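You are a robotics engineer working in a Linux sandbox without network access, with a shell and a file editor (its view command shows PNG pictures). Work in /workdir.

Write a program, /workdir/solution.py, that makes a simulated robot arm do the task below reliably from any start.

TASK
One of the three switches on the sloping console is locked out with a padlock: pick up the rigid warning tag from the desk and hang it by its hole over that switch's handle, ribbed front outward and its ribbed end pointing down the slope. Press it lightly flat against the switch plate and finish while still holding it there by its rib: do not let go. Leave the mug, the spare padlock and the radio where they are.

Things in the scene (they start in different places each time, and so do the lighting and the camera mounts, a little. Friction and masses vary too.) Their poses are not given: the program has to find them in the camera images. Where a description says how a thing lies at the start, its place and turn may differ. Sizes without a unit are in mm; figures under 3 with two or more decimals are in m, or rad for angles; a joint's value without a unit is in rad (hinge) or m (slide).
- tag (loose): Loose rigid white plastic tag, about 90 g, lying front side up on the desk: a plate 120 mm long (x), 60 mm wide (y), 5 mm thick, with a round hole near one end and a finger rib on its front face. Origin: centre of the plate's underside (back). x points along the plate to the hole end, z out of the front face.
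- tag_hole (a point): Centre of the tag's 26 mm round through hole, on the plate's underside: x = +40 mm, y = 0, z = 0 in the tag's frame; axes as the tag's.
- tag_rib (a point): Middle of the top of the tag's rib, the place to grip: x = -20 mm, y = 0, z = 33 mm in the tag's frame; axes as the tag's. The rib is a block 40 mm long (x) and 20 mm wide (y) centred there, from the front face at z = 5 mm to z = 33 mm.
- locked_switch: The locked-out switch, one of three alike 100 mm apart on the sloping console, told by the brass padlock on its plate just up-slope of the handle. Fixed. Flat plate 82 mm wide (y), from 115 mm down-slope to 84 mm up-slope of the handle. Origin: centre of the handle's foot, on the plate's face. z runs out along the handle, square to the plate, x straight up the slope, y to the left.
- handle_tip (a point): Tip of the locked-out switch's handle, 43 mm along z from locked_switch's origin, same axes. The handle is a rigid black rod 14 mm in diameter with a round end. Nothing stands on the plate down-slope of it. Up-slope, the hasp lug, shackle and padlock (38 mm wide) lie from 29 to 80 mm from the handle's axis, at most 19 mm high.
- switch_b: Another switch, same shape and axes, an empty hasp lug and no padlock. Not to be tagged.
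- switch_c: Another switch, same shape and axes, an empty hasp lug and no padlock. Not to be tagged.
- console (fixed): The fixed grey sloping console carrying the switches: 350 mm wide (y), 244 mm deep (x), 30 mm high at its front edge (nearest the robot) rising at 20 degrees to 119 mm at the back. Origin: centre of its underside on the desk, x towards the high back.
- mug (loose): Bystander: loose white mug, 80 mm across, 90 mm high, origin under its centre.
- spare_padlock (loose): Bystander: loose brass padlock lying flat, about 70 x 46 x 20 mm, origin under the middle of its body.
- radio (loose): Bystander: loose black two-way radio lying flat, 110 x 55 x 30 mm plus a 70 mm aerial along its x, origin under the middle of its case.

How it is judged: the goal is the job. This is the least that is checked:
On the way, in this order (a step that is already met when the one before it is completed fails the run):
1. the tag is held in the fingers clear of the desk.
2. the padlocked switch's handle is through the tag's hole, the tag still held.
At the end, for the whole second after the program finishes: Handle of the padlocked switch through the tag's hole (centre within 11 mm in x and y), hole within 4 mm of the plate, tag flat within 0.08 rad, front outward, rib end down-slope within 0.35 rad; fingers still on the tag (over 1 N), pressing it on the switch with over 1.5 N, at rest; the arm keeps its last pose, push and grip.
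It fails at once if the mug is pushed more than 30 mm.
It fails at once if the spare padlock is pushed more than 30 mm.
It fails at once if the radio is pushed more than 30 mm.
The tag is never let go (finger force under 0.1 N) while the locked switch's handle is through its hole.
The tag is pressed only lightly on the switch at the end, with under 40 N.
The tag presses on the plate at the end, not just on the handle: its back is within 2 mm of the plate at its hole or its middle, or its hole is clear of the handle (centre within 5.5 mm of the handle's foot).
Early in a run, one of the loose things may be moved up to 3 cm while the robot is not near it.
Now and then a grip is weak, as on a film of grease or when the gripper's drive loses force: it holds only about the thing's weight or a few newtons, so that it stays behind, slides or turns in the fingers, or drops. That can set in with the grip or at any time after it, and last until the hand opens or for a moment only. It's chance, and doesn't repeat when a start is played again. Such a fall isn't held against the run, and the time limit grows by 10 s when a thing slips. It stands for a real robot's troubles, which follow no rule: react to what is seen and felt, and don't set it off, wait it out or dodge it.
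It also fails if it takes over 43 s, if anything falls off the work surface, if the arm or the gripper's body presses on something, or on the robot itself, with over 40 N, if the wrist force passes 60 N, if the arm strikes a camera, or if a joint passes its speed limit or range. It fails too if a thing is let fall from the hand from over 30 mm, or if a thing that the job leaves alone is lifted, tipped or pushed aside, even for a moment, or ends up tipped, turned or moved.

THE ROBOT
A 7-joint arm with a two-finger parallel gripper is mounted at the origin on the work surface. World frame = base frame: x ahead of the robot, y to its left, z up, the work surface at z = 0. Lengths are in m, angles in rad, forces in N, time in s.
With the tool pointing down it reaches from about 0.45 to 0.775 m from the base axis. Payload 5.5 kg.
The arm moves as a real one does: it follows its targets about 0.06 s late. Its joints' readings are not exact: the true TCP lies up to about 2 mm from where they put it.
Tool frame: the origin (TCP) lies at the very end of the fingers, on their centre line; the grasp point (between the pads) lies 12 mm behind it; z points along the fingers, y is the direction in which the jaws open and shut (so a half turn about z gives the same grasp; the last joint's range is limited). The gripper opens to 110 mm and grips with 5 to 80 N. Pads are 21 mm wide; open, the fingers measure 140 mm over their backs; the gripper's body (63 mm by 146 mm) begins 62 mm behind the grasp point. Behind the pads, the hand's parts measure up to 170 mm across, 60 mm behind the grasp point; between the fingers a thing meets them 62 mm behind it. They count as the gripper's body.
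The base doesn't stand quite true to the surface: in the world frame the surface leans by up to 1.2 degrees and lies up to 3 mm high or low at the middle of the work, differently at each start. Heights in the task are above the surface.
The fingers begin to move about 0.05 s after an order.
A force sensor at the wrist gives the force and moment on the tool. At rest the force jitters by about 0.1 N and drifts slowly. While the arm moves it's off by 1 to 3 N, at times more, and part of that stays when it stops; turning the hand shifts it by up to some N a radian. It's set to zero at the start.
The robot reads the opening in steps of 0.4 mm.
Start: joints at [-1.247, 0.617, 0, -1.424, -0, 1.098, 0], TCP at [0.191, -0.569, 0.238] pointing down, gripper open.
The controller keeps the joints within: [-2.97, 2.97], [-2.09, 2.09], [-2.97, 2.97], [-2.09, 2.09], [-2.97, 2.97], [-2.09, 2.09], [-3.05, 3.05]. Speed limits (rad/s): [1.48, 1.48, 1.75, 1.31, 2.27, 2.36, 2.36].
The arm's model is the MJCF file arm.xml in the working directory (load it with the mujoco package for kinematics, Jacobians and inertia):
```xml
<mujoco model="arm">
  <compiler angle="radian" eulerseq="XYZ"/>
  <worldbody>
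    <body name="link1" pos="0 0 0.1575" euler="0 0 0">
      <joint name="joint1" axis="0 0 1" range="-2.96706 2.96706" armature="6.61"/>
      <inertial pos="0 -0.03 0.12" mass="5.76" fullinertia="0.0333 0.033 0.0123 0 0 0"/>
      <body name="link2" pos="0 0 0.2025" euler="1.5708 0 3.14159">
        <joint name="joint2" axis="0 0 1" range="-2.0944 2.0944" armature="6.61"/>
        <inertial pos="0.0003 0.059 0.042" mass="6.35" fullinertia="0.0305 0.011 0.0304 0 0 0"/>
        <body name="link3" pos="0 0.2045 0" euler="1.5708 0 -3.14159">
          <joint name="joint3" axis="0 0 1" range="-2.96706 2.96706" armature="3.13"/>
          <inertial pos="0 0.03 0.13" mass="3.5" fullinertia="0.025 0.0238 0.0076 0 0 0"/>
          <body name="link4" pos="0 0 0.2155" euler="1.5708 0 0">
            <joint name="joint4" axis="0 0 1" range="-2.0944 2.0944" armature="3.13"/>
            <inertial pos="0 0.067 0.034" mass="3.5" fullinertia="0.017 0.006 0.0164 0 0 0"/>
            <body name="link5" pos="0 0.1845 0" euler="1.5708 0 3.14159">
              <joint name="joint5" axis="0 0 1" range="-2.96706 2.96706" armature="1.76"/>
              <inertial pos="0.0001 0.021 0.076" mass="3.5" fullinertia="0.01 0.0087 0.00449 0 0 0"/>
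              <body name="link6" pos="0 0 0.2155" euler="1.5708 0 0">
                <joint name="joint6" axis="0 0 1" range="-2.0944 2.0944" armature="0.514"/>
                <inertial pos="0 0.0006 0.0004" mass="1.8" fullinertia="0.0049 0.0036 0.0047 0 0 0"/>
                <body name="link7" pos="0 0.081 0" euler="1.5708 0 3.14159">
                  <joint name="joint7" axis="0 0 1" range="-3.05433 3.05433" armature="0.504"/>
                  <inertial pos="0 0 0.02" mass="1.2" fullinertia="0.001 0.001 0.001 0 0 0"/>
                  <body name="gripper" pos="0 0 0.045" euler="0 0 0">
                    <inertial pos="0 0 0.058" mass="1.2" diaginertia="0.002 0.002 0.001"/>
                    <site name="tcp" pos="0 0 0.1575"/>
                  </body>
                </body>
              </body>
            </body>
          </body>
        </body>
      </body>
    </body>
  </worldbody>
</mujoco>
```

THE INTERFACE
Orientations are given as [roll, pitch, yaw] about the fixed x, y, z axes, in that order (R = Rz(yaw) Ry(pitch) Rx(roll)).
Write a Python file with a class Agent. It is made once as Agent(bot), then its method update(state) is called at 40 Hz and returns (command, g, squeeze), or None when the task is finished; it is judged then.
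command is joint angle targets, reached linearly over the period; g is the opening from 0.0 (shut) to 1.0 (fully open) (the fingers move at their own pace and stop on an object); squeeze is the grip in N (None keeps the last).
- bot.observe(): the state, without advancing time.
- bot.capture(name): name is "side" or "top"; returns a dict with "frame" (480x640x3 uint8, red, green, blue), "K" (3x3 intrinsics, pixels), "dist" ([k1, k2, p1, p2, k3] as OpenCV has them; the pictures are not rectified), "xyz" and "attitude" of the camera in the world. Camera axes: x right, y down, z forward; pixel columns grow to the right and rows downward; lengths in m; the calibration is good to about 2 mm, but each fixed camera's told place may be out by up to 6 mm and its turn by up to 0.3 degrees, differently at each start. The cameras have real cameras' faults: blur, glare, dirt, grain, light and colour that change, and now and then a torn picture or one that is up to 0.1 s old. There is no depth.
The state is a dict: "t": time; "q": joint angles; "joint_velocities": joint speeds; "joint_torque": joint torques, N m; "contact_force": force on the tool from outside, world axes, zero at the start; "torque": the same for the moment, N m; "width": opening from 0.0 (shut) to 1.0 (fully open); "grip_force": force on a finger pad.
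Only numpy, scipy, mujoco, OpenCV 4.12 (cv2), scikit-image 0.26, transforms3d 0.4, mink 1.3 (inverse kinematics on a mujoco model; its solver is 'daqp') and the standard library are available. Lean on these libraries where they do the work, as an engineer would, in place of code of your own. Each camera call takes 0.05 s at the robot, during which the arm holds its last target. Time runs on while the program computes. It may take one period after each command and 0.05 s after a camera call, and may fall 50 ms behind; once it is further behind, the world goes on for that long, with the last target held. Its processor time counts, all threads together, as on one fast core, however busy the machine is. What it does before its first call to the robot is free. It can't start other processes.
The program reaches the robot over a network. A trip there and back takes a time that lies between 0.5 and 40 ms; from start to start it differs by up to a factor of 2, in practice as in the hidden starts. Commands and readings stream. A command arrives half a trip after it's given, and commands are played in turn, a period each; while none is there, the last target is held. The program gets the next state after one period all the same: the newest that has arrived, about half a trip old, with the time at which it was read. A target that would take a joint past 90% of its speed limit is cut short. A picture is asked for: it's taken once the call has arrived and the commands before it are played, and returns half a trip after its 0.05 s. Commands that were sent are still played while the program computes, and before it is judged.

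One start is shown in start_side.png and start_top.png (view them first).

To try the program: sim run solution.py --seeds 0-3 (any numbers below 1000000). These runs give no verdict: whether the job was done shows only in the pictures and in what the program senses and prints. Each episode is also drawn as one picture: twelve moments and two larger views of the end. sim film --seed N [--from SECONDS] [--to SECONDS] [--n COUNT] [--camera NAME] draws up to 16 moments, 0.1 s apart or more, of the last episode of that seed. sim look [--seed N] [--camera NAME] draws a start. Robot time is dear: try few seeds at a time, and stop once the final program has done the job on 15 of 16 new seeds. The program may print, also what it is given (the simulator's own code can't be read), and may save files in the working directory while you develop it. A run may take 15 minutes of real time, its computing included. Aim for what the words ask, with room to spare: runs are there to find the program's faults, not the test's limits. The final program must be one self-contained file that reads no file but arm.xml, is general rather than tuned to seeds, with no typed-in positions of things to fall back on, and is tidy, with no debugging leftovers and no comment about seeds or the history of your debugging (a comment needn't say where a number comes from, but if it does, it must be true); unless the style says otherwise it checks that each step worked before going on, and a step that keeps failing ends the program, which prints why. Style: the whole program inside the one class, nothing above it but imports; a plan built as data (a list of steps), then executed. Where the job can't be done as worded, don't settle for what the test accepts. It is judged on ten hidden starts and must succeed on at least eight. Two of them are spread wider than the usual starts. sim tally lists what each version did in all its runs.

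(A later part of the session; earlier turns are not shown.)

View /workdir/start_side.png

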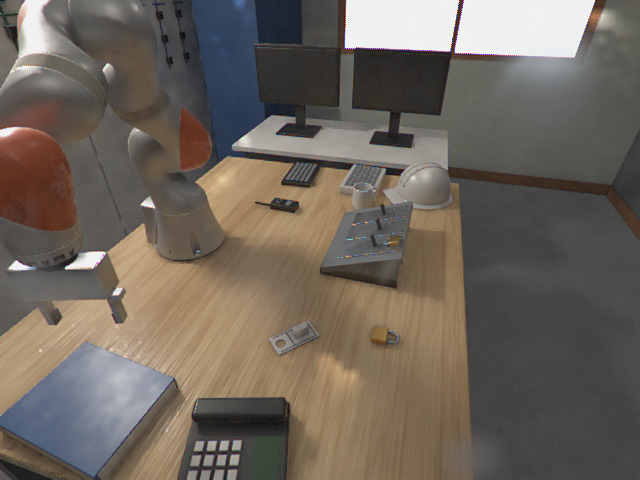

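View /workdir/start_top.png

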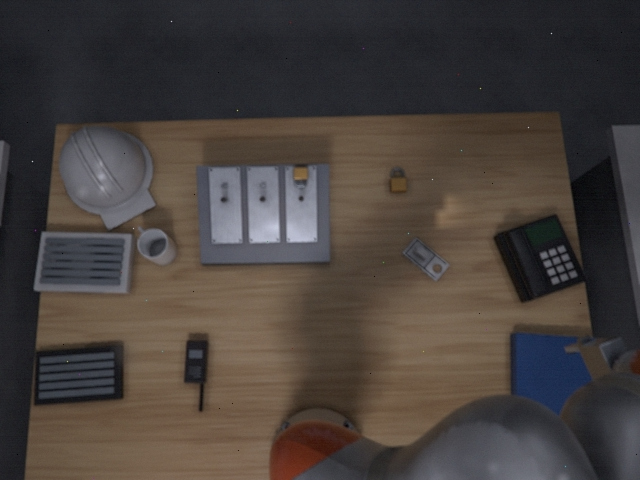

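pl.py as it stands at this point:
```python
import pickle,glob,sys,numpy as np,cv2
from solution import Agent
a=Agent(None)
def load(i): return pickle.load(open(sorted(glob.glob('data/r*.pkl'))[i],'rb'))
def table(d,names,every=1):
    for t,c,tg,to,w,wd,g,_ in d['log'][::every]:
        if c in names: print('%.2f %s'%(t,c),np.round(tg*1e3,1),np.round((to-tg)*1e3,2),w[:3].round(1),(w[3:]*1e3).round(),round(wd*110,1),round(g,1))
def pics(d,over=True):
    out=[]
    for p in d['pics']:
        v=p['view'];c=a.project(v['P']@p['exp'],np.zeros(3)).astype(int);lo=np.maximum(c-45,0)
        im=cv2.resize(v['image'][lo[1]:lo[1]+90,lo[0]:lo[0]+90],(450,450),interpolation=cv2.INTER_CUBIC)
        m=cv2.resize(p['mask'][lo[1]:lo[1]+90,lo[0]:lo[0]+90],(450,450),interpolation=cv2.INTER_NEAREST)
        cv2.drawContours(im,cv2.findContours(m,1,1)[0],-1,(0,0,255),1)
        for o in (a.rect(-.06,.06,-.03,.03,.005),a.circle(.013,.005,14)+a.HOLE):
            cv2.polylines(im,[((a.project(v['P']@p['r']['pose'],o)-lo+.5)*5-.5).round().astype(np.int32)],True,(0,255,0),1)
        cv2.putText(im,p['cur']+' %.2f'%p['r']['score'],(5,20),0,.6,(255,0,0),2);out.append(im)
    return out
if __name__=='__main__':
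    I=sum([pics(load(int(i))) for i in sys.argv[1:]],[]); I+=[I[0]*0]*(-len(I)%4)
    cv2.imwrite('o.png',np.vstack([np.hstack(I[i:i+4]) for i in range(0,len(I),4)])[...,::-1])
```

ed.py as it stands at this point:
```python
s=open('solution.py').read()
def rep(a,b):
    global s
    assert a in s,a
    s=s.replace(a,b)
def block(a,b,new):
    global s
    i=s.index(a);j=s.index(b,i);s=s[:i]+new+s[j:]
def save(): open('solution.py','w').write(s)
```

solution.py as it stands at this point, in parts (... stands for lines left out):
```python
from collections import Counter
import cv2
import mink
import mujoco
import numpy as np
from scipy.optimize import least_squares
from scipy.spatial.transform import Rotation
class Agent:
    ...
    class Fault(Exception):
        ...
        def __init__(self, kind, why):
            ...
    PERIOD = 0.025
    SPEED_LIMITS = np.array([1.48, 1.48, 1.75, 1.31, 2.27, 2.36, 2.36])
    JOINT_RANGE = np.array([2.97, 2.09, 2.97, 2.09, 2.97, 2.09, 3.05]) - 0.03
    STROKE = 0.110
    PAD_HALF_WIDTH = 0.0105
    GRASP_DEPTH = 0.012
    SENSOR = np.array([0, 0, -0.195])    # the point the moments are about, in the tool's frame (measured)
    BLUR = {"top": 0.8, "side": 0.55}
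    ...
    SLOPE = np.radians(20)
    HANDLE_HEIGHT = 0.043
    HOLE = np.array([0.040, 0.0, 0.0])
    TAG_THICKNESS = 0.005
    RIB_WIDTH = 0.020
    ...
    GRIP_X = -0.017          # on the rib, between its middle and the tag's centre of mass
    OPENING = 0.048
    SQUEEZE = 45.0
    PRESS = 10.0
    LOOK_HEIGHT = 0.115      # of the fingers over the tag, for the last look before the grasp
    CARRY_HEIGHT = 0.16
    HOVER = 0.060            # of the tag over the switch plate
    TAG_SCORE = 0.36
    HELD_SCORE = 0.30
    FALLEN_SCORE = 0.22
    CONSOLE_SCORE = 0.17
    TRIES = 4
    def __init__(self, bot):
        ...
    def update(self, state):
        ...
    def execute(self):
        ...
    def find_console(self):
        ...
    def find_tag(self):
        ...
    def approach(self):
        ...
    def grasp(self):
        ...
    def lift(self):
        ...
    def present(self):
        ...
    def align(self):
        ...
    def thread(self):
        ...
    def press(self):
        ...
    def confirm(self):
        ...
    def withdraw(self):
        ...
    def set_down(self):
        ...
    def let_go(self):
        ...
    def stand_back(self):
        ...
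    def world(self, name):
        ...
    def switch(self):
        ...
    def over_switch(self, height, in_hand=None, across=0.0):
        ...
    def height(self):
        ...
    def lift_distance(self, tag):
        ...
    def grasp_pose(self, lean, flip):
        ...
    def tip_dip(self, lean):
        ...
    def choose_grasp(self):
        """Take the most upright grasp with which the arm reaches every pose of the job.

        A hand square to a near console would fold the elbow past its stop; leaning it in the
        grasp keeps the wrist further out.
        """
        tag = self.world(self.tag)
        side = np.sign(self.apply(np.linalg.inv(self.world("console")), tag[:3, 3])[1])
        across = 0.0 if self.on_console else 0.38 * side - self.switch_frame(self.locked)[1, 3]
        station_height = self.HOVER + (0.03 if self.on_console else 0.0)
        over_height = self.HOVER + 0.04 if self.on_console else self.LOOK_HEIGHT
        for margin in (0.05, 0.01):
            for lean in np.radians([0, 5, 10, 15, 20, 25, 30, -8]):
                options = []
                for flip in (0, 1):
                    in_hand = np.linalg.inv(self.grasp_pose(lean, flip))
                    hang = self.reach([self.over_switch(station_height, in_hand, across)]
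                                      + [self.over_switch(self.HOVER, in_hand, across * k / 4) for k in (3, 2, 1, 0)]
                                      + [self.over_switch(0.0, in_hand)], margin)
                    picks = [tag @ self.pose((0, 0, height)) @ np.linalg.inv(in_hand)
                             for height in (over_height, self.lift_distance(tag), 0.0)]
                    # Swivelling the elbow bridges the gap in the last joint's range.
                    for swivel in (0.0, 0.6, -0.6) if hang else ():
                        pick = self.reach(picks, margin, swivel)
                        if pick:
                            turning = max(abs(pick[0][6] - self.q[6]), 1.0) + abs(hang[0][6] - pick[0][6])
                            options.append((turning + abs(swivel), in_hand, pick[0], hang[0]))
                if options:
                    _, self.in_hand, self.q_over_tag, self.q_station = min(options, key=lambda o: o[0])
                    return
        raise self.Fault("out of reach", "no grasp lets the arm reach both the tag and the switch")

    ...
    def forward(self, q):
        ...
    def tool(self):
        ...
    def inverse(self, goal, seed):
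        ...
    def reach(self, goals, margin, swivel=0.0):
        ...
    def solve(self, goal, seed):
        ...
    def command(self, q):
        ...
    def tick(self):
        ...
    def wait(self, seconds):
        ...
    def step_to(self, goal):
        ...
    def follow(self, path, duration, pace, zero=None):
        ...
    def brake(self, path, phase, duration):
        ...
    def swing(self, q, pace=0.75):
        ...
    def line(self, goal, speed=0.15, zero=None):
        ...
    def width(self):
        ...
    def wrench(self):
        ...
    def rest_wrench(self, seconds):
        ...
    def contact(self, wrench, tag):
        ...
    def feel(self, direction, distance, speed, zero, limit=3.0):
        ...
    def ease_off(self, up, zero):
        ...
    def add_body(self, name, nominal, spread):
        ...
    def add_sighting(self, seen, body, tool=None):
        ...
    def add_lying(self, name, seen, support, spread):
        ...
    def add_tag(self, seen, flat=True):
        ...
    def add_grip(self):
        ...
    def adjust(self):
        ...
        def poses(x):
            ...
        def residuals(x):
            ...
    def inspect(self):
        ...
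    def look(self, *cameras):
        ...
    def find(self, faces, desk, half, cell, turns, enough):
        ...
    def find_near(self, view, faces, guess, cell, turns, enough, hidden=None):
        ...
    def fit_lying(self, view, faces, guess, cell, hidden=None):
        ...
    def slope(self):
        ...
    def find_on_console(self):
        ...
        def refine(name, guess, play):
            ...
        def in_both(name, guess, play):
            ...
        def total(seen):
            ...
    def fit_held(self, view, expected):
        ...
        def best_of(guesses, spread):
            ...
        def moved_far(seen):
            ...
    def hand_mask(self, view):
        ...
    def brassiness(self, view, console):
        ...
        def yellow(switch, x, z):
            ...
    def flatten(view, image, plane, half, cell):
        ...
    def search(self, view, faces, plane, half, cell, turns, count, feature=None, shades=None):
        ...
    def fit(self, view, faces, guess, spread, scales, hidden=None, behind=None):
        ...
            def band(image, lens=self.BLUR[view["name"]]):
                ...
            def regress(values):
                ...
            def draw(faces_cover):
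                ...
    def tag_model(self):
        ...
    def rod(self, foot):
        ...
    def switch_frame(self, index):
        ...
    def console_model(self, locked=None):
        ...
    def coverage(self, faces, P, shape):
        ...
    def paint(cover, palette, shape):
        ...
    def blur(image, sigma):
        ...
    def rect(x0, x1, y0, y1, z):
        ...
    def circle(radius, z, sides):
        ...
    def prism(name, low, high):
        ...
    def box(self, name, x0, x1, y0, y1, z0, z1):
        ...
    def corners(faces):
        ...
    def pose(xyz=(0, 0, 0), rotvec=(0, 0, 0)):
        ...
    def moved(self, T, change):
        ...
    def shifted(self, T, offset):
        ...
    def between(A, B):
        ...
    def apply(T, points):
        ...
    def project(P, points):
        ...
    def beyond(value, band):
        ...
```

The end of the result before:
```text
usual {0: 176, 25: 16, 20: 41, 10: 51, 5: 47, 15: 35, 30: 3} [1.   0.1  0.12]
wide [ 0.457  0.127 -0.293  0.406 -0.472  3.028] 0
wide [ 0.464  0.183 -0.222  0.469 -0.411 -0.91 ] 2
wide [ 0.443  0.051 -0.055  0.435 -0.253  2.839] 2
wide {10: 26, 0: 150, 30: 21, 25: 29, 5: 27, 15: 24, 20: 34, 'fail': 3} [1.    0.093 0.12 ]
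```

```bash
cd /workdir; sed -i 's/\[0, 5, 10, 15, 20, 25, 30, -8\]/[0, 5, 10, 15, 20, 25, 30, 35, -8]/' solution.py; sed -n 1,470p solution.py; awk 'length>125' solution.py; python3 -m pyflakes solution.py
```

```text
from collections import Counter

import cv2
import mink
import mujoco
import numpy as np
from scipy.optimize import least_squares
from scipy.spatial.transform import Rotation


class Agent:
    """Hangs the warning tag over the handle of the padlocked switch and holds it there.

    The tag and the console are found by fitting drawn models to the pictures. All sightings
    and touches go into one adjustment, which also solves for the cameras' mounting errors and
    the desk's lean. Contacts are made by feel. Poses are 4x4 matrices; a small change of pose
    is (x, y, z, rotation vector) in the body's own axes.
    """

    class Fault(Exception):
        """A step's check failed; `kind` picks the remedy in the plan."""

        def __init__(self, kind, why):
            super().__init__(why)
            self.kind = kind

    # Robot
    PERIOD = 0.025
    SPEED_LIMITS = np.array([1.48, 1.48, 1.75, 1.31, 2.27, 2.36, 2.36])
    JOINT_RANGE = np.array([2.97, 2.09, 2.97, 2.09, 2.97, 2.09, 3.05]) - 0.03
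    STROKE = 0.110
    PAD_HALF_WIDTH = 0.0105
    GRASP_DEPTH = 0.012
    SENSOR = np.array([0, 0, -0.195])    # the point the moments are about, in the tool's frame (measured)
    BLUR = {"top": 0.8, "side": 0.55}

    # Things
    SLOPE = np.radians(20)
    HANDLE_HEIGHT = 0.043
    HOLE = np.array([0.040, 0.0, 0.0])
    TAG_THICKNESS = 0.005
    RIB_WIDTH = 0.020

    # Choices
    GRIP_X = -0.017          # on the rib, between its middle and the tag's centre of mass
    OPENING = 0.048
    SQUEEZE = 45.0
    PRESS = 10.0
    LOOK_HEIGHT = 0.115      # of the fingers over the tag, for the last look before the grasp
    CARRY_HEIGHT = 0.16
    HOVER = 0.060            # of the tag over the switch plate
    TAG_SCORE = 0.36
    HELD_SCORE = 0.30
    FALLEN_SCORE = 0.22
    CONSOLE_SCORE = 0.17
    TRIES = 4

    def __init__(self, bot):
        cv2.setNumThreads(1)
        self.bot = bot
        self.arm = mink.Configuration(mujoco.MjModel.from_xml_path("arm.xml"))
        self.tool_task = mink.FrameTask("tcp", "site", position_cost=1.0, orientation_cost=0.3)
        self.elbow_task = mink.PostureTask(self.arm.model, cost=[0, 0, 0.3, 0, 0, 0, 0])
        self.tag_faces = self.tag_model()

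        # Unknowns of the adjustment: name -> (nominal pose, prior spread of its change).
        self.bodies = {name: (np.eye(4), np.array([0.003] * 3 + [0.0025] * 3)) for name in self.BLUR}
        self.bodies["desk"] = (self.pose((0.55, 0, 0)), np.array([0, 0, 0.0025, 0.01, 0.01, 0]))
        self.estimate = {name: nominal for name, (nominal, _) in self.bodies.items()}
        self.evidence = []
        self.views = None
        self.mounts = {}
        self.failures = Counter()
        self.opening = self.STROKE
        self.holding = False
        self.grips = 0
        self.slack = 0.013       # how far the camera's errors may put a held tag from its expected place
        self.run = None

        self.plan = [
            ("find console", self.find_console),
            ("find tag", self.find_tag),
            ("approach", self.approach),
            ("grasp", self.grasp),
            ("lift", self.lift),
            ("present", self.present),
            ("align", self.align),
            ("thread", self.thread),
            ("press", self.press),
            ("confirm", self.confirm),
        ]
        # Kind of fault -> (steps that put it right, where the plan is taken up again).
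        let_go = ("let go", self.let_go)
        self.remedies = {
            "no console": ([], "find console"),
            "no tag": ([let_go, ("stand back", self.stand_back)], "find tag"),
            "slipped": ([("set down", self.set_down), let_go], "approach"),
            "not seated": ([("withdraw", self.withdraw)], "align"),
            "not pressed": ([], "press"),
        }

    # ------------------------------------------------------------------ execution

    def update(self, state):
        self.state = state
        if self.run is None:
            self.home = np.array(state["q"], float)
            self.command(self.home)
            self.run = self.execute()
        try:
            next(self.run)
        except StopIteration:
            return None
        return self.q, self.opening / self.STROKE, self.SQUEEZE

    def execute(self):
        queue = list(self.plan)
        while queue:
            name, step = queue.pop(0)
            try:
                yield from step()
            except self.Fault as fault:
                self.failures[name] += 1
                print(f"{self.state['t']:.1f} s, {name}: {fault}")
                if fault.kind not in self.remedies or self.failures[name] >= self.TRIES:
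                    print(f"Giving up at '{name}': {fault}")
                    return
                remedy, resume = self.remedies[fault.kind]
                queue = remedy + self.plan[[n for n, _ in self.plan].index(resume):]
        print(f"{self.state['t']:.1f} s: the tag hangs on the locked switch and is held against its plate")

    # ------------------------------------------------------------------ steps

    def find_console(self):
        yield
        self.views = self.look("top", "side")
        seen = self.find(self.console_model(), self.estimate["desk"], (0.6, 0.65), 0.008,
                         np.arange(-9, 10) * 0.08, self.CONSOLE_SCORE)
        if not seen:
            raise self.Fault("no console", "the console is not in the pictures")
        brass = sum(self.brassiness(self.views[s["camera"]], s["pose"]) for s in seen)
        self.locked = int(brass.argmax())
        if np.diff(np.sort(brass))[-1] < 0.08:
            raise self.Fault("no console", "no switch clearly carries the padlock")
        faces = self.console_model(self.locked)
        seen = [self.fit(self.views[s["camera"]], faces, s["pose"], [0.02] * 6, (1.2, 0.8, 0.8)) for s in seen]
        self.add_lying("console", seen, np.eye(4), [0, 0, 0])
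        self.backdrop = {name: view["image"] for name, view in self.views.items()}

    def find_tag(self):
        yield
        self.views = self.views or self.look("top", "side")
        turns = np.arange(24) * np.pi / 12
        seen = self.find(self.tag_faces, self.estimate["desk"], (0.45, 0.8), 0.004, turns, self.TAG_SCORE)
        self.on_console, flat = False, True
        if self.grips and len(seen) < 2:
            fallen, fallen_flat = self.find_on_console()
            if len(fallen) > len(seen) or (fallen and fallen[0]["score"] > seen[0]["score"] - 0.1):
                seen, flat, self.on_console = fallen, fallen_flat, True
        self.views = None
        if not seen:
            raise self.Fault("no tag", "no tag lying front side up is in the pictures")
        self.add_tag(seen, flat)

    def approach(self):
        """Go over the tag, then look again, since it may have been moved meanwhile."""
        self.choose_grasp()
        self.opening = self.OPENING
        yield from self.swing(self.q_over_tag)
        if self.on_console:
            return
        yield from self.wait(0.1)
        view = self.look("side")["side"]
        expected = self.estimate["side"] @ self.world(self.tag)
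        seen = self.find_near(view, self.tag_faces, expected, 0.004, np.arange(-4, 5) * 0.2,
                              self.TAG_SCORE, self.hand_mask(view))
        if seen["score"] < self.TAG_SCORE:
            if self.tag_seen_from_side:
                raise self.Fault("no tag", "the tag is no longer where it was")
        elif np.abs(self.between(expected, seen["pose"])[[0, 1, 5]] / [0.002, 0.002, 0.04]).max() > 1:
            self.add_tag([seen])
            self.choose_grasp()
            yield from self.swing(self.q_over_tag)

    def grasp(self):
        """Straddle the rib, feel for the tag's face with the fingertips, and grip."""
        tag = self.world(self.tag)
        up = tag[:3, 2]
        goal = tag @ np.linalg.inv(self.in_hand)
        yield from self.line(self.shifted(goal, 0.04 * up))
        zero = yield from self.rest_wrench(0.1)
        yield from self.line(self.shifted(goal, 0.008 * up), speed=0.08, zero=zero)
        self.opening = self.RIB_WIDTH + 0.005
        yield from self.wait(0.25)
        zero = yield from self.rest_wrench(0.1)
        if not (yield from self.feel(-up, 0.02, 0.007, zero)):
            raise self.Fault("no tag", "the fingertips did not meet the tag")
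        yield from self.ease_off(up, zero)
        self.opening = 0.0
        yield from self.wait(0.45)
        if abs(self.width() - self.RIB_WIDTH) > 0.003:
            raise self.Fault("no tag", f"the fingers shut to {1000 * self.width():.0f} mm, not on the rib")
        self.holding = True
        self.grips += 1
        self.pick_pose = self.target
        self.add_grip()

    def lift(self):
        tag = self.target @ self.estimate[self.grip]
        yield from self.line(self.shifted(self.target, self.lift_distance(tag) * tag[:3, 2]), speed=0.2)
        self.q_lifted = self.q

    def present(self):
        """Turn the tag to its final attitude and check how it sits in the fingers."""
        yield from self.swing(self.q_station, pace=0.6)
        score, slipped = yield from self.inspect()
        if slipped:
            raise self.Fault("slipped", "the tag has slipped in the fingers")
        if score < 0.5 * self.HELD_SCORE and not self.failures["present"]:
            raise self.Fault("slipped", "the tag is not seen where the fingers should have it")

    def align(self):
        """Bring the hole over the handle, and correct the aim with both in one picture."""
        yield from self.line(self.over_switch(self.HOVER), speed=0.35)
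        yield from self.inspect()
        shift = self.between(self.in_hand, self.estimate[self.grip])
        reachable = self.reach([self.over_switch(height) for height in (self.HANDLE_HEIGHT + 0.008, 0.0)], 0.0)
        if abs(shift[4]) > 0.3 or shift[2] < -0.012 or not reachable:
            raise self.Fault("slipped", "the tag has slipped too far in the fingers to hang it")
        if self.failures["thread"] + self.failures["press"] + self.failures["confirm"] > self.grips:
            raise self.Fault("slipped", "the tag won't seat with this grip")
        yield from self.line(self.over_switch(self.HANDLE_HEIGHT + 0.008))

    def thread(self):
        """Lower the hole over the handle's tip; where the tag is touched tells which way to go."""
        up, correction = self.switch()[:3, 2], np.zeros(2)
        for _ in range(self.TRIES):
            zero = yield from self.rest_wrench(0.15)
            if not (yield from self.feel(-up, self.height() - (self.HANDLE_HEIGHT - 0.014), 0.011, zero)):
                return
            yield from self.feel(-up, 0.0006, 0.0015, zero, limit=7.0)
            loaded = yield from self.rest_wrench(0.15)
            tag = self.target @ self.estimate[self.grip]
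            force, point = self.contact(loaded - zero, tag)
            yield from self.line(self.shifted(self.target, max(self.HANDLE_HEIGHT + 0.005 - self.height(), 0.005) * up))
            if np.linalg.norm(force) < 1.5:
                continue
            if np.hypot(*force[:2]) > 0.6 * abs(force[2]):      # a glancing touch on the hole's rim
                step = 0.006 * force[:2] / np.hypot(*force[:2])
            else:
                step = point - self.HOLE[:2]
                distance = np.linalg.norm(step)
                step *= np.clip(distance - 0.002, 0.008, 0.016) / distance
            correction += step
            if np.linalg.norm(correction) > 0.021:              # any further could miss the handle altogether
                break
            yield from self.line(self.shifted(self.target, tag[:3, :2] @ step))
        raise self.Fault("not seated", "the handle does not enter the hole")

    def press(self):
        """Slide down to the plate and press, yielding sideways and rocking until the tag lies flat."""
        if self.height() > 0.026:
            self.free_wrench = yield from self.rest_wrench(0.1)
            yield from self.feel(-self.switch()[:3, 2], self.height() - 0.007, 0.015, self.free_wrench)
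        light, rocked, steady = 1.0, 0.0, 0.0    # seconds with too little push, on one end, and settled
        for _ in range(int(8.0 / self.PERIOD)):
            tag = self.target @ self.estimate[self.grip]
            force, point = self.contact(self.wrench() - self.free_wrench, tag)
            light = light + self.PERIOD if force[2] < self.PRESS - 3.0 else 0.0
            twist = np.zeros(6)
            twist[:2] = np.clip(0.0002 * self.beyond(force[:2], 2.5 + 0.2 * abs(force[2])), -0.004, 0.004)
            twist[2] = np.clip(0.00007 * (force[2] - self.PRESS), -0.001, 0.003)
            twist[2] -= np.clip(0.006 * (light - 0.3), 0.0, np.clip(self.height() - 0.003, 0.003, 0.008))
            end = 0.0 if force[2] < 3.0 else np.sign(self.beyond(point[0] + 0.005, 0.035))
            rocked = rocked + end * self.PERIOD if end * rocked >= 0 and end else 0.0
            twist[4] = -end * min(0.01 + 0.04 * abs(rocked), 0.06)
            twist[2] += twist[4] * 0.055 * end
            steady = steady + self.PERIOD if not end and abs(force[2] - self.PRESS) < 2.0 else 0.0
            if steady >= 0.3:
                return
            if self.height() > 0.026 and not light:
                raise self.Fault("not seated", "the tag is stopped short of the plate")
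            if self.height() < -0.02:
                raise self.Fault("not seated", "the plate is not felt")
            yield from self.step_to(self.moved(tag, twist * self.PERIOD) @ np.linalg.inv(self.estimate[self.grip]))
        raise self.Fault("not seated", "the tag does not settle flat on the plate")

    def confirm(self):
        """Check by eye that the tag lies on the switch, and by feel that it is still pressed."""
        view = self.look("side")["side"]
        hole = np.linalg.inv(self.switch()) @ self.target @ self.estimate[self.grip] @ self.pose(self.HOLE)
        over_handle = self.estimate["side"] @ self.switch() @ self.pose(np.r_[hole[:2, 3], 0] - self.HOLE)
        faces = self.tag_faces + [("handle", self.rod(self.TAG_THICKNESS) + self.HOLE - np.r_[hole[:2, 3], 0])]
        seated = self.fit(view, faces, over_handle, [0.003, 0.002, 0.002, 0.005, 0.01, 0.005], (1.6, 1.2, 0.8, 0.8),
                          self.hand_mask(view), self.backdrop["side"])
        displaced = hole[2, 3] > 0.01 or np.hypot(*hole[:2, 3]) > 0.009
        unclear = seated["score"] < self.FALLEN_SCORE
        if displaced or unclear:
            held, _ = self.fit_held(view, self.estimate["side"] @ self.tool() @ self.estimate[self.grip])
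            if (displaced and unclear) or held["score"] > max(self.HELD_SCORE, seated["score"] + 0.1):
                raise self.Fault("not seated", "the tag is not seen to lie flat over the handle")
            if unclear:
                print("The last picture is unclear; the tag is seated by feel alone")
        wrench = yield from self.rest_wrench(0.2)
        push = (wrench - self.free_wrench)[:3] @ self.switch()[:3, 2]
        if not 0.6 * self.PRESS < push < 1.6 * self.PRESS:
            raise self.Fault("not pressed", f"the push has changed to {push:.1f} N")

    def withdraw(self):
        up = self.switch()[:3, 2]
        yield from self.line(self.shifted(self.target, (self.HOVER - self.height()) * up), speed=0.08)

    def set_down(self):
        """Put the tag back where it was picked up, so that it can be gripped afresh."""
        up = (self.pick_pose @ self.in_hand)[:3, 2]
        if np.abs(self.q - self.q_station).max() > 0.01:
            yield from self.line(self.shifted(self.target, [0, 0, 0.025]))
            yield from self.line(self.shifted(self.forward(self.q_station), [0, 0, 0.025]), speed=0.35)
        yield from self.swing(self.q_lifted, pace=0.6)
        # Creep only from where the lowest corner of the tag, as last seen, could touch.
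        sag = np.linalg.inv(self.in_hand) @ self.estimate[self.grip]
        clearance = 0.012 - self.apply(sag, self.rect(-0.06, 0.06, -0.03, 0.03, 0))[:, 2].min()
        yield from self.line(self.shifted(self.pick_pose, (clearance + 0.02) * up), speed=0.25)
        zero = yield from self.rest_wrench(0.1)
        if not (yield from self.feel(-up, clearance + 0.016, 0.02, zero)):
            yield from self.feel(-up, 0.004, 0.008, zero)

    def let_go(self):
        """Open the hand if anything is in it, and raise it clear."""
        self.holding = False
        if self.width() > 0.01:
            yield from self.line(self.moved(self.target, [0, 0, -0.002, 0, 0, 0]))
            self.opening = self.width() + 0.012
            yield from self.wait(0.3)
        rise = self.CARRY_HEIGHT - self.target[2, 3]
        if rise > 0.005:
            yield from self.line(self.shifted(self.target, [0, 0, rise]), speed=0.3)

    def stand_back(self):
        """Take the arm out of the cameras' way."""
        yield from self.swing(np.r_[self.home[:6], self.q[6]])
        yield from self.wait(0.1)

    # ------------------------------------------------------------------ grasp and goal poses

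    def world(self, name):
        return self.estimate["desk"] @ self.estimate[name]

    def switch(self):
        return self.world("console") @ self.switch_frame(self.locked)

    def over_switch(self, height, in_hand=None, across=0.0):
        """Tool pose that puts the hole on the handle's axis, `height` over the plate."""
        in_hand = self.estimate[self.grip] if in_hand is None else in_hand
        return self.switch() @ self.pose([0, across, height] - self.HOLE) @ np.linalg.inv(in_hand)

    def height(self):
        """Commanded height of the hole over the switch plate."""
        return self.apply(np.linalg.inv(self.switch()) @ self.target @ self.estimate[self.grip], self.HOLE)[2]

    def lift_distance(self, tag):
        return max(self.CARRY_HEIGHT - tag[2, 3], self.HOVER + 0.02)

    def grasp_pose(self, lean, flip):
        """Tool in the tag's frame, leaning towards the hole, the fingertips on the tag's face."""
        tip = [self.GRIP_X - self.GRASP_DEPTH * np.sin(lean), 0, self.TAG_THICKNESS + self.tip_dip(lean)]
        return self.pose(tip, (0, lean + np.pi, 0)) @ self.pose(rotvec=(0, 0, flip * np.pi))

    def tip_dip(self, lean):
        return self.PAD_HALF_WIDTH * abs(np.sin(lean))

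    def choose_grasp(self):
        """Take the most upright grasp with which the arm reaches every pose of the job.

        A hand square to a near console would fold the elbow past its stop; leaning it in the
        grasp keeps the wrist further out.
        """
        tag = self.world(self.tag)
        side = np.sign(self.apply(np.linalg.inv(self.world("console")), tag[:3, 3])[1])
        across = 0.0 if self.on_console else 0.38 * side - self.switch_frame(self.locked)[1, 3]
        station_height = self.HOVER + (0.03 if self.on_console else 0.0)
        over_height = self.HOVER + 0.04 if self.on_console else self.LOOK_HEIGHT
        for margin in (0.05, 0.01):
            for lean in np.radians([0, 5, 10, 15, 20, 25, 30, 35, -8]):
                options = []
                for flip in (0, 1):
                    in_hand = np.linalg.inv(self.grasp_pose(lean, flip))
                    hang = self.reach([self.over_switch(station_height, in_hand, across)]
                                      + [self.over_switch(self.HOVER, in_hand, across * k / 4) for k in (3, 2, 1, 0)]
                                      + [self.over_switch(0.0, in_hand)], margin)
                    picks = [tag @ self.pose((0, 0, height)) @ np.linalg.inv(in_hand)
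                             for height in (over_height, self.lift_distance(tag), 0.0)]
                    # Swivelling the elbow bridges the gap in the last joint's range.
                    for swivel in (0.0, 0.6, -0.6) if hang else ():
                        pick = self.reach(picks, margin, swivel)
                        if pick:
                            turning = max(abs(pick[0][6] - self.q[6]), 1.0) + abs(hang[0][6] - pick[0][6])
                            options.append((turning + abs(swivel), in_hand, pick[0], hang[0]))
                if options:
                    _, self.in_hand, self.q_over_tag, self.q_station = min(options, key=lambda o: o[0])
                    return
        raise self.Fault("out of reach", "no grasp lets the arm reach both the tag and the switch")

    # ------------------------------------------------------------------ kinematics and motion

    def forward(self, q):
        self.arm.update(np.array(q, float))
        return self.arm.get_transform_frame_to_world("tcp", "site").as_matrix()

    def tool(self):
        return self.forward(self.state["q"])

    def inverse(self, goal, seed):
        """Joint angles for a tool pose with the seed's elbow swivel, or None if out of reach."""
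        self.arm.update(np.array(seed, float))
        self.elbow_task.set_target_from_configuration(self.arm)
        self.tool_task.set_target(mink.SE3.from_matrix(goal))
        for _ in range(15):
            step = mink.solve_ik(self.arm, [self.tool_task, self.elbow_task], 1.0, "daqp", damping=1e-5, limits=[])
            self.arm.integrate_inplace(step / max(1.0, np.abs(step).max() / 0.6), 1.0)
            if np.abs(self.tool_task.compute_error(self.arm)).max() < 1e-5:
                return self.arm.q.copy()
        return None

    def reach(self, goals, margin, swivel=0.0):
        """Joint angles for a chain of nearby poses, all inside the ranges; else None."""
        bearing = np.arctan2(goals[0][1, 3], goals[0][0, 3])
        q = np.r_[bearing - 0.7 * swivel, self.home[1], swivel, self.home[3:6], 0.0]
        q[6] = self.between(self.forward(q), goals[0])[5]
        chain = []
        for goal in goals:
            q = self.inverse(goal, q)
            if q is None:
                return None
            if not chain:
                q[6] = (q[6] + np.pi) % (2 * np.pi) - np.pi
            if (np.abs(q) > self.JOINT_RANGE - margin).any():
                return None
            chain.append(q)
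        return chain

    def solve(self, goal, seed):
        q = self.inverse(goal, seed)
        if q is None or (np.abs(q) > self.JOINT_RANGE).any():
            raise self.Fault("out of reach", "a pose is out of the arm's reach")
        return q

    def command(self, q):
        self.q, self.target = q, self.forward(q)

    def tick(self):
        """Let one period pass, keeping watch on the grip."""
        yield
        if self.holding and self.width() < self.RIB_WIDTH - 0.006:
            self.holding = False
            raise self.Fault("no tag", "the tag has left the fingers")

    def wait(self, seconds):
        for _ in range(round(seconds / self.PERIOD)):
            yield from self.tick()

    def step_to(self, goal):
        self.command(self.solve(goal, self.q))
        yield from self.tick()

    def follow(self, path, duration, pace, zero=None):
        """Run along evenly spaced joint waypoints, starting and stopping smoothly."""
        path = np.array(path)
        knots = np.linspace(0, 1, len(path))
        travel = np.abs(np.diff(path, axis=0)).max(0) * (len(path) - 1)
        others = [self.fit_lying(view, faces, g, cell, hidden) for g in self.search(view, faces, guess, half, cell, turns, 2)]
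                            [0.01, 0.01, 0.06 * play, play, play, 0.2], (1.6, 1.2, 0.8, 0.8, 0.8), behind=self.backdrop[name])
            change[free] += 1.2 * np.linalg.solve(information, weighted.T @ residual.ravel() - change[free] / spread[free] ** 2)
        faces += [("rear", [self.rect(-0.06, -0.025, -0.03, 0.03, top)]), ("waist", [self.rect(-0.025, 0.0115, -0.03, 0.03, top)])]
```

```bash
cd /workdir; python3 -c "
from pl import *
fs=sorted(glob.glob('data/r*.pkl'))
for i in range(len(fs)):
  d=load(i); L=[(round(l[0],2),l[1],round(l[6],1),round(l[5]*110,1)) for l in d['log'] if l[1] in('lift','present','align','thread','press') and l[6]<38 and l[5]*110>18]
  if L: print(i,len(L),L[:3],L[-1])
d=load(12); d['log']=[l for l in d['log'] if 7.3<l[0]<8.5]; np.set_printoptions(suppress=True); table(d,['grasp','lift'],3)
"
```

```text
10 10 [(10.54, 'align', 0.0, 22.6), (10.57, 'align', 0.0, 25.7), (10.59, 'align', 0.0, 27.5)] (10.77, 'align', 0.0, 20.8)
12 30 [(7.68, 'lift', 9.5, 20.0), (7.71, 'lift', 9.4, 20.0), (7.73, 'lift', 9.4, 20.0)] (31.39, 'thread', 0.0, 40.0)
13 30 [(7.68, 'lift', 9.5, 20.0), (7.71, 'lift', 9.4, 20.0), (7.73, 'lift', 9.4, 20.0)] (31.39, 'thread', 0.0, 40.0)
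14 30 [(7.68, 'lift', 9.5, 20.0), (7.71, 'lift', 9.4, 20.0), (7.73, 'lift', 9.4, 20.0)] (31.39, 'thread', 0.0, 40.0)
15 30 [(7.68, 'lift', 9.5, 20.0), (7.71, 'lift', 9.4, 20.0), (7.73, 'lift', 9.4, 20.0)] (31.39, 'thread', 0.0, 40.0)
16 30 [(7.68, 'lift', 9.5, 20.0), (7.71, 'lift', 9.4, 20.0), (7.73, 'lift', 9.4, 20.0)] (31.39, 'thread', 0.0, 40.0)
17 30 [(7.68, 'lift', 9.5, 20.0), (7.71, 'lift', 9.4, 20.0), (7.73, 'lift', 9.4, 20.0)] (31.39, 'thread', 0.0, 40.0)
18 1 [(10.03, 'present', 0.0, 20.0)] (10.03, 'present', 0.0, 20.0)
20 10 [(10.93, 'align', 0.0, 22.6), (10.96, 'align', 0.0, 25.7), (10.98, 'align', 0.0, 27.5)] (11.16, 'align', 0.0, 20.8)
21 2 [(11.43, 'align', 15.0, 20.0), (11.46, 'align', 30.4, 19.6)] (11.46, 'align', 30.4, 19.6)
22 460 [(9.93, 'present', 0.0, 20.0), (9.96, 'present', 0.0, 20.4), (9.98, 'present', 0.0, 20.4)] (32.83, 'press', 20.3, 20.0)
23 11 [(14.62, 'thread', 0.0, 20.4), (14.64, 'thread', 0.0, 23.8), (14.67, 'thread', 0.0, 26.4)] (14.87, 'thread', 0.0, 18.5)
24 7 [(10.93, 'align', 6.5, 20.0), (10.96, 'align', 0.0, 20.8), (10.98, 'align', 0.0, 20.4)] (27.1, 'present', 5.9, 20.0)
25 3 [(15.88, 'press', 3.4, 20.0), (15.91, 'press', 0.0, 20.8), (15.93, 'press', 0.0, 20.4)] (15.93, 'press', 0.0, 20.4)
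7.31 grasp [ 559.7 -395.7    0.9] [ 0.06 -0.05  0.08] [-2.1  0.6  1.6] [ 83. 121.   2.] 24.5 1.7
7.38 grasp [ 559.7 -395.7    0.9] [ 0.06 -0.04  0.1 ] [-0.8  0.1  2. ] [-11.  15. -13.] 19.6 45.3
7.46 grasp [ 559.7 -395.7    0.9] [ 0.06 -0.04  0.1 ] [-0.9  0.   2. ] [-22.  -4. -12.] 19.6 45.3
7.53 grasp [ 559.7 -395.7    0.9] [ 0.07 -0.04  0.1 ] [-0.5 -0.2  1.7] [-40. -55.  14.] 20.0 20.1
7.61 grasp [ 559.7 -395.7    0.9] [ 0.08 -0.05  0.1 ] [-0.5 -0.2  1.8] [-43. -59.  11.] 20.0 9.8
7.68 lift [ 559.7 -395.7    1. ] [ 0.08 -0.05 -0.05] [-0.6 -0.1  1.9] [-47. -63.   6.] 20.0 9.5
7.76 lift [ 559.7 -395.7    3.3] [ 0.06 -0.03 -2.18] [-0.2 -0.4 -1.3] [-26. -63.  -3.] 20.0 8.7
7.83 lift [ 559.7 -395.7    8.1] [-0.14 -0.   -5.45] [-0.2 -0.7 -2.4] [ -8. -17.  -6.] 20.0 9.4
7.91 lift [ 559.6 -395.6   15.4] [-0.11 -0.01 -8.4 ] [-0.7 -0.4 -2.1] [-15. -28.   2.] 20.0 9.4
7.98 lift [ 559.6 -395.6   24.8] [ -0.12   0.01 -11.02] [-0.9 -0.3 -2. ] [ -6. -18.  -6.] 20.0 9.4
8.06 lift [ 559.6 -395.5   36.2] [ -0.11  -0.02 -13.26] [-0.1 -0.5 -2.1] [ -1.   7. -11.] 19.6 9.4
8.13 lift [ 559.6 -395.4   48.6] [ -0.08  -0.05 -14.6 ] [-0.7 -1.1 -1.1] [ 3. -4. -2.] 9.8 0.0
8.21 lift [ 559.6 -395.3   58. ] [ -0.    -0.09 -11.52] [-1.3 -0.6  0.1] [11. -4. -6.] 1.9 0.0
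8.28 lift [ 559.6 -395.2   62.8] [ 0.14 -0.12 -6.05] [-0.6  0.1  2. ] [ 5.  4. -9.] 0.4 0.0
```

```bash
cd /workdir; python3 - <<'E'
from ed import *
rep('''not on the rib")
''','''not on the rib")
        if self.state["grip_force"] < 0.5 * self.SQUEEZE and not (self.on_console or self.failures["grasp"]):
            raise self.Fault("weak grip", f"the fingers grip with only {self.state['grip_force']:.0f} N")
''')
rep('''            "slipped": (''','''            "weak grip": ([let_go], "approach"),
            "slipped": (''')
block("        sag = np.linalg.inv","    def let_go",'''        slip = np.linalg.inv(self.in_hand) @ self.estimate[self.grip]
        sag = max(-self.apply(slip, self.rect(-0.06, 0.06, -0.03, 0.03, 0))[:, 2].min(), 0.0)
        yield from self.line(self.shifted(self.pick_pose, (sag + 0.03) * up), speed=0.25)
        zero = yield from self.rest_wrench(0.1)
        if not (yield from self.feel(-up, 0.024, 0.02, zero)):
            yield from self.feel(-up, sag + 0.006, 0.01, zero)

''')
rep('''        tip = [self.GRIP_X - self.GRASP_DEPTH * np.sin(lean), 0, self.TAG_THICKNESS + self.tip_dip(lean)]
''','''        corner_dip = self.PAD_HALF_WIDTH * abs(np.sin(lean))
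        tip = [self.GRIP_X - self.GRASP_DEPTH * np.sin(lean), 0, self.TAG_THICKNESS + corner_dip]
''')
block("    def tip_dip","    def choose_grasp","")
rep('''        others = [self.fit_lying(view, faces, g, cell, hidden) for g in self.search(view, faces, guess, half, cell, turns, 2)]
''','''        others = [self.fit_lying(view, faces, other, cell, hidden)
                  for other in self.search(view, faces, guess, half, cell, turns, 2)]
''')
rep('''play, play, 0.2], (1.6, 1.2, 0.8, 0.8, 0.8), behind''','''play, play, 0.2], (1.6, 1.2, 0.8, 0.8, 0.8),
                            behind''')
rep('''            change[free] += 1.2 * np.linalg.solve(information, weighted.T @ residual.ravel() - change[free] / spread[free] ** 2)
''','''            pull = weighted.T @ residual.ravel() - change[free] / spread[free] ** 2
            change[free] += 1.2 * np.linalg.solve(information, pull)
''')
rep('''0.03, top)]), ("waist"''','''0.03, top)]),
                  ("waist"''')
rep("    TAG_SCORE = 0.36\n","    TAG_SCORE = 0.36         # least scores of a fit (see fit) that count as a sighting\n")
rep('''        self.bodies["desk"] = (self.pose((0.55, 0, 0)),''','''        # The desk is the plane z = 0, give or take its height and lean about the middle of the reach.
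        self.bodies["desk"] = (self.pose((0.55, 0, 0)),''')
rep('''    BLUR = {"top": 0.8, "side": 0.55}''','''    BLUR = {"top": 0.8, "side": 0.55}    # of each camera, in pixels''')
rep('''            end = 0.0 if force[2] < 3.0''','''            # If the push falls on one end of the tag, rock the other end down about it.
            end = 0.0 if force[2] < 3.0''')
save()
E
sim run solution.py --seeds 100-107
```

```text
seed 100: ran (36.88 s, 1.99 s of it while the program computed)
  peaks (forces smoothed over 0.04 s; joint_speed as a share of its limit): {'wrist_N': 15.85, 'joint_speed': 0.74}
  printed:
    11.2 s, present: the tag has slipped in the fingers
    35.6 s: the tag hangs on the locked switch and is held against its plate
seed 101: ran (20.36 s, 1.81 s of it while the program computed)
  peaks (forces smoothed over 0.04 s; joint_speed as a share of its limit): {'wrist_N': 16.17, 'joint_speed': 0.74}
  printed:
    19.0 s: the tag hangs on the locked switch and is held against its plate
seed 102: ran (20.39 s, 1.31 s of it while the program computed)
  peaks (forces smoothed over 0.04 s; joint_speed as a share of its limit): {'wrist_N': 16.04, 'joint_speed': 0.75}
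  printed:
    19.1 s: the tag hangs on the locked switch and is held against its plate
seed 103: stopped at 43.00 s: out of time (43.0 s, 1.84 s of it while the program computed)
  peaks (forces smoothed over 0.04 s; joint_speed as a share of its limit): {'wrist_N': 11.23, 'joint_speed': 0.74}
  printed:
    10.0 s, present: the tag has slipped in the fingers
    23.2 s, present: the tag has slipped in the fingers
    36.2 s, present: the tag has slipped in the fingers
seed 104: ran (19.82 s, 1.24 s of it while the program computed)
  peaks (forces smoothed over 0.04 s; joint_speed as a share of its limit): {'wrist_N': 14.99, 'joint_speed': 0.63}
  printed:
    18.5 s: the tag hangs on the locked switch and is held against its plate
seed 105: ran (19.77 s, 1.18 s of it while the program computed)
  peaks (forces smoothed over 0.04 s; joint_speed as a share of its limit): {'wrist_N': 21.97, 'joint_speed': 0.73}
  printed:
    18.4 s: the tag hangs on the locked switch and is held against its plate
seed 106: ran (22.01 s, 1.01 s of it while the program computed)
  peaks (forces smoothed over 0.04 s; joint_speed as a share of its limit): {'wrist_N': 24.51, 'joint_speed': 0.75}
  printed:
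    20.7 s: the tag hangs on the locked switch and is held against its plate
seed 107: ran (23.48 s, 1.12 s of it while the program computed)
  peaks (forces smoothed over 0.04 s; joint_speed as a share of its limit): {'wrist_N': 14.44, 'joint_speed': 0.75}
  printed:
    22.2 s: the tag hangs on the locked switch and is held against its plate
seed 100 drawn, picture: /workdir/pics/film_50_100.png
seed 101 drawn, picture: /workdir/pics/film_50_101.png
seed 102 drawn, picture: /workdir/pics/film_50_102.png
seed 103 drawn, picture: /workdir/pics/film_50_103.png
seed 104 drawn, picture: /workdir/pics/film_50_104.png
seed 105 drawn, picture: /workdir/pics/film_50_105.png
seed 106 drawn, picture: /workdir/pics/film_50_106.png
seed 107 drawn, picture: /workdir/pics/film_50_107.png
8 run
```

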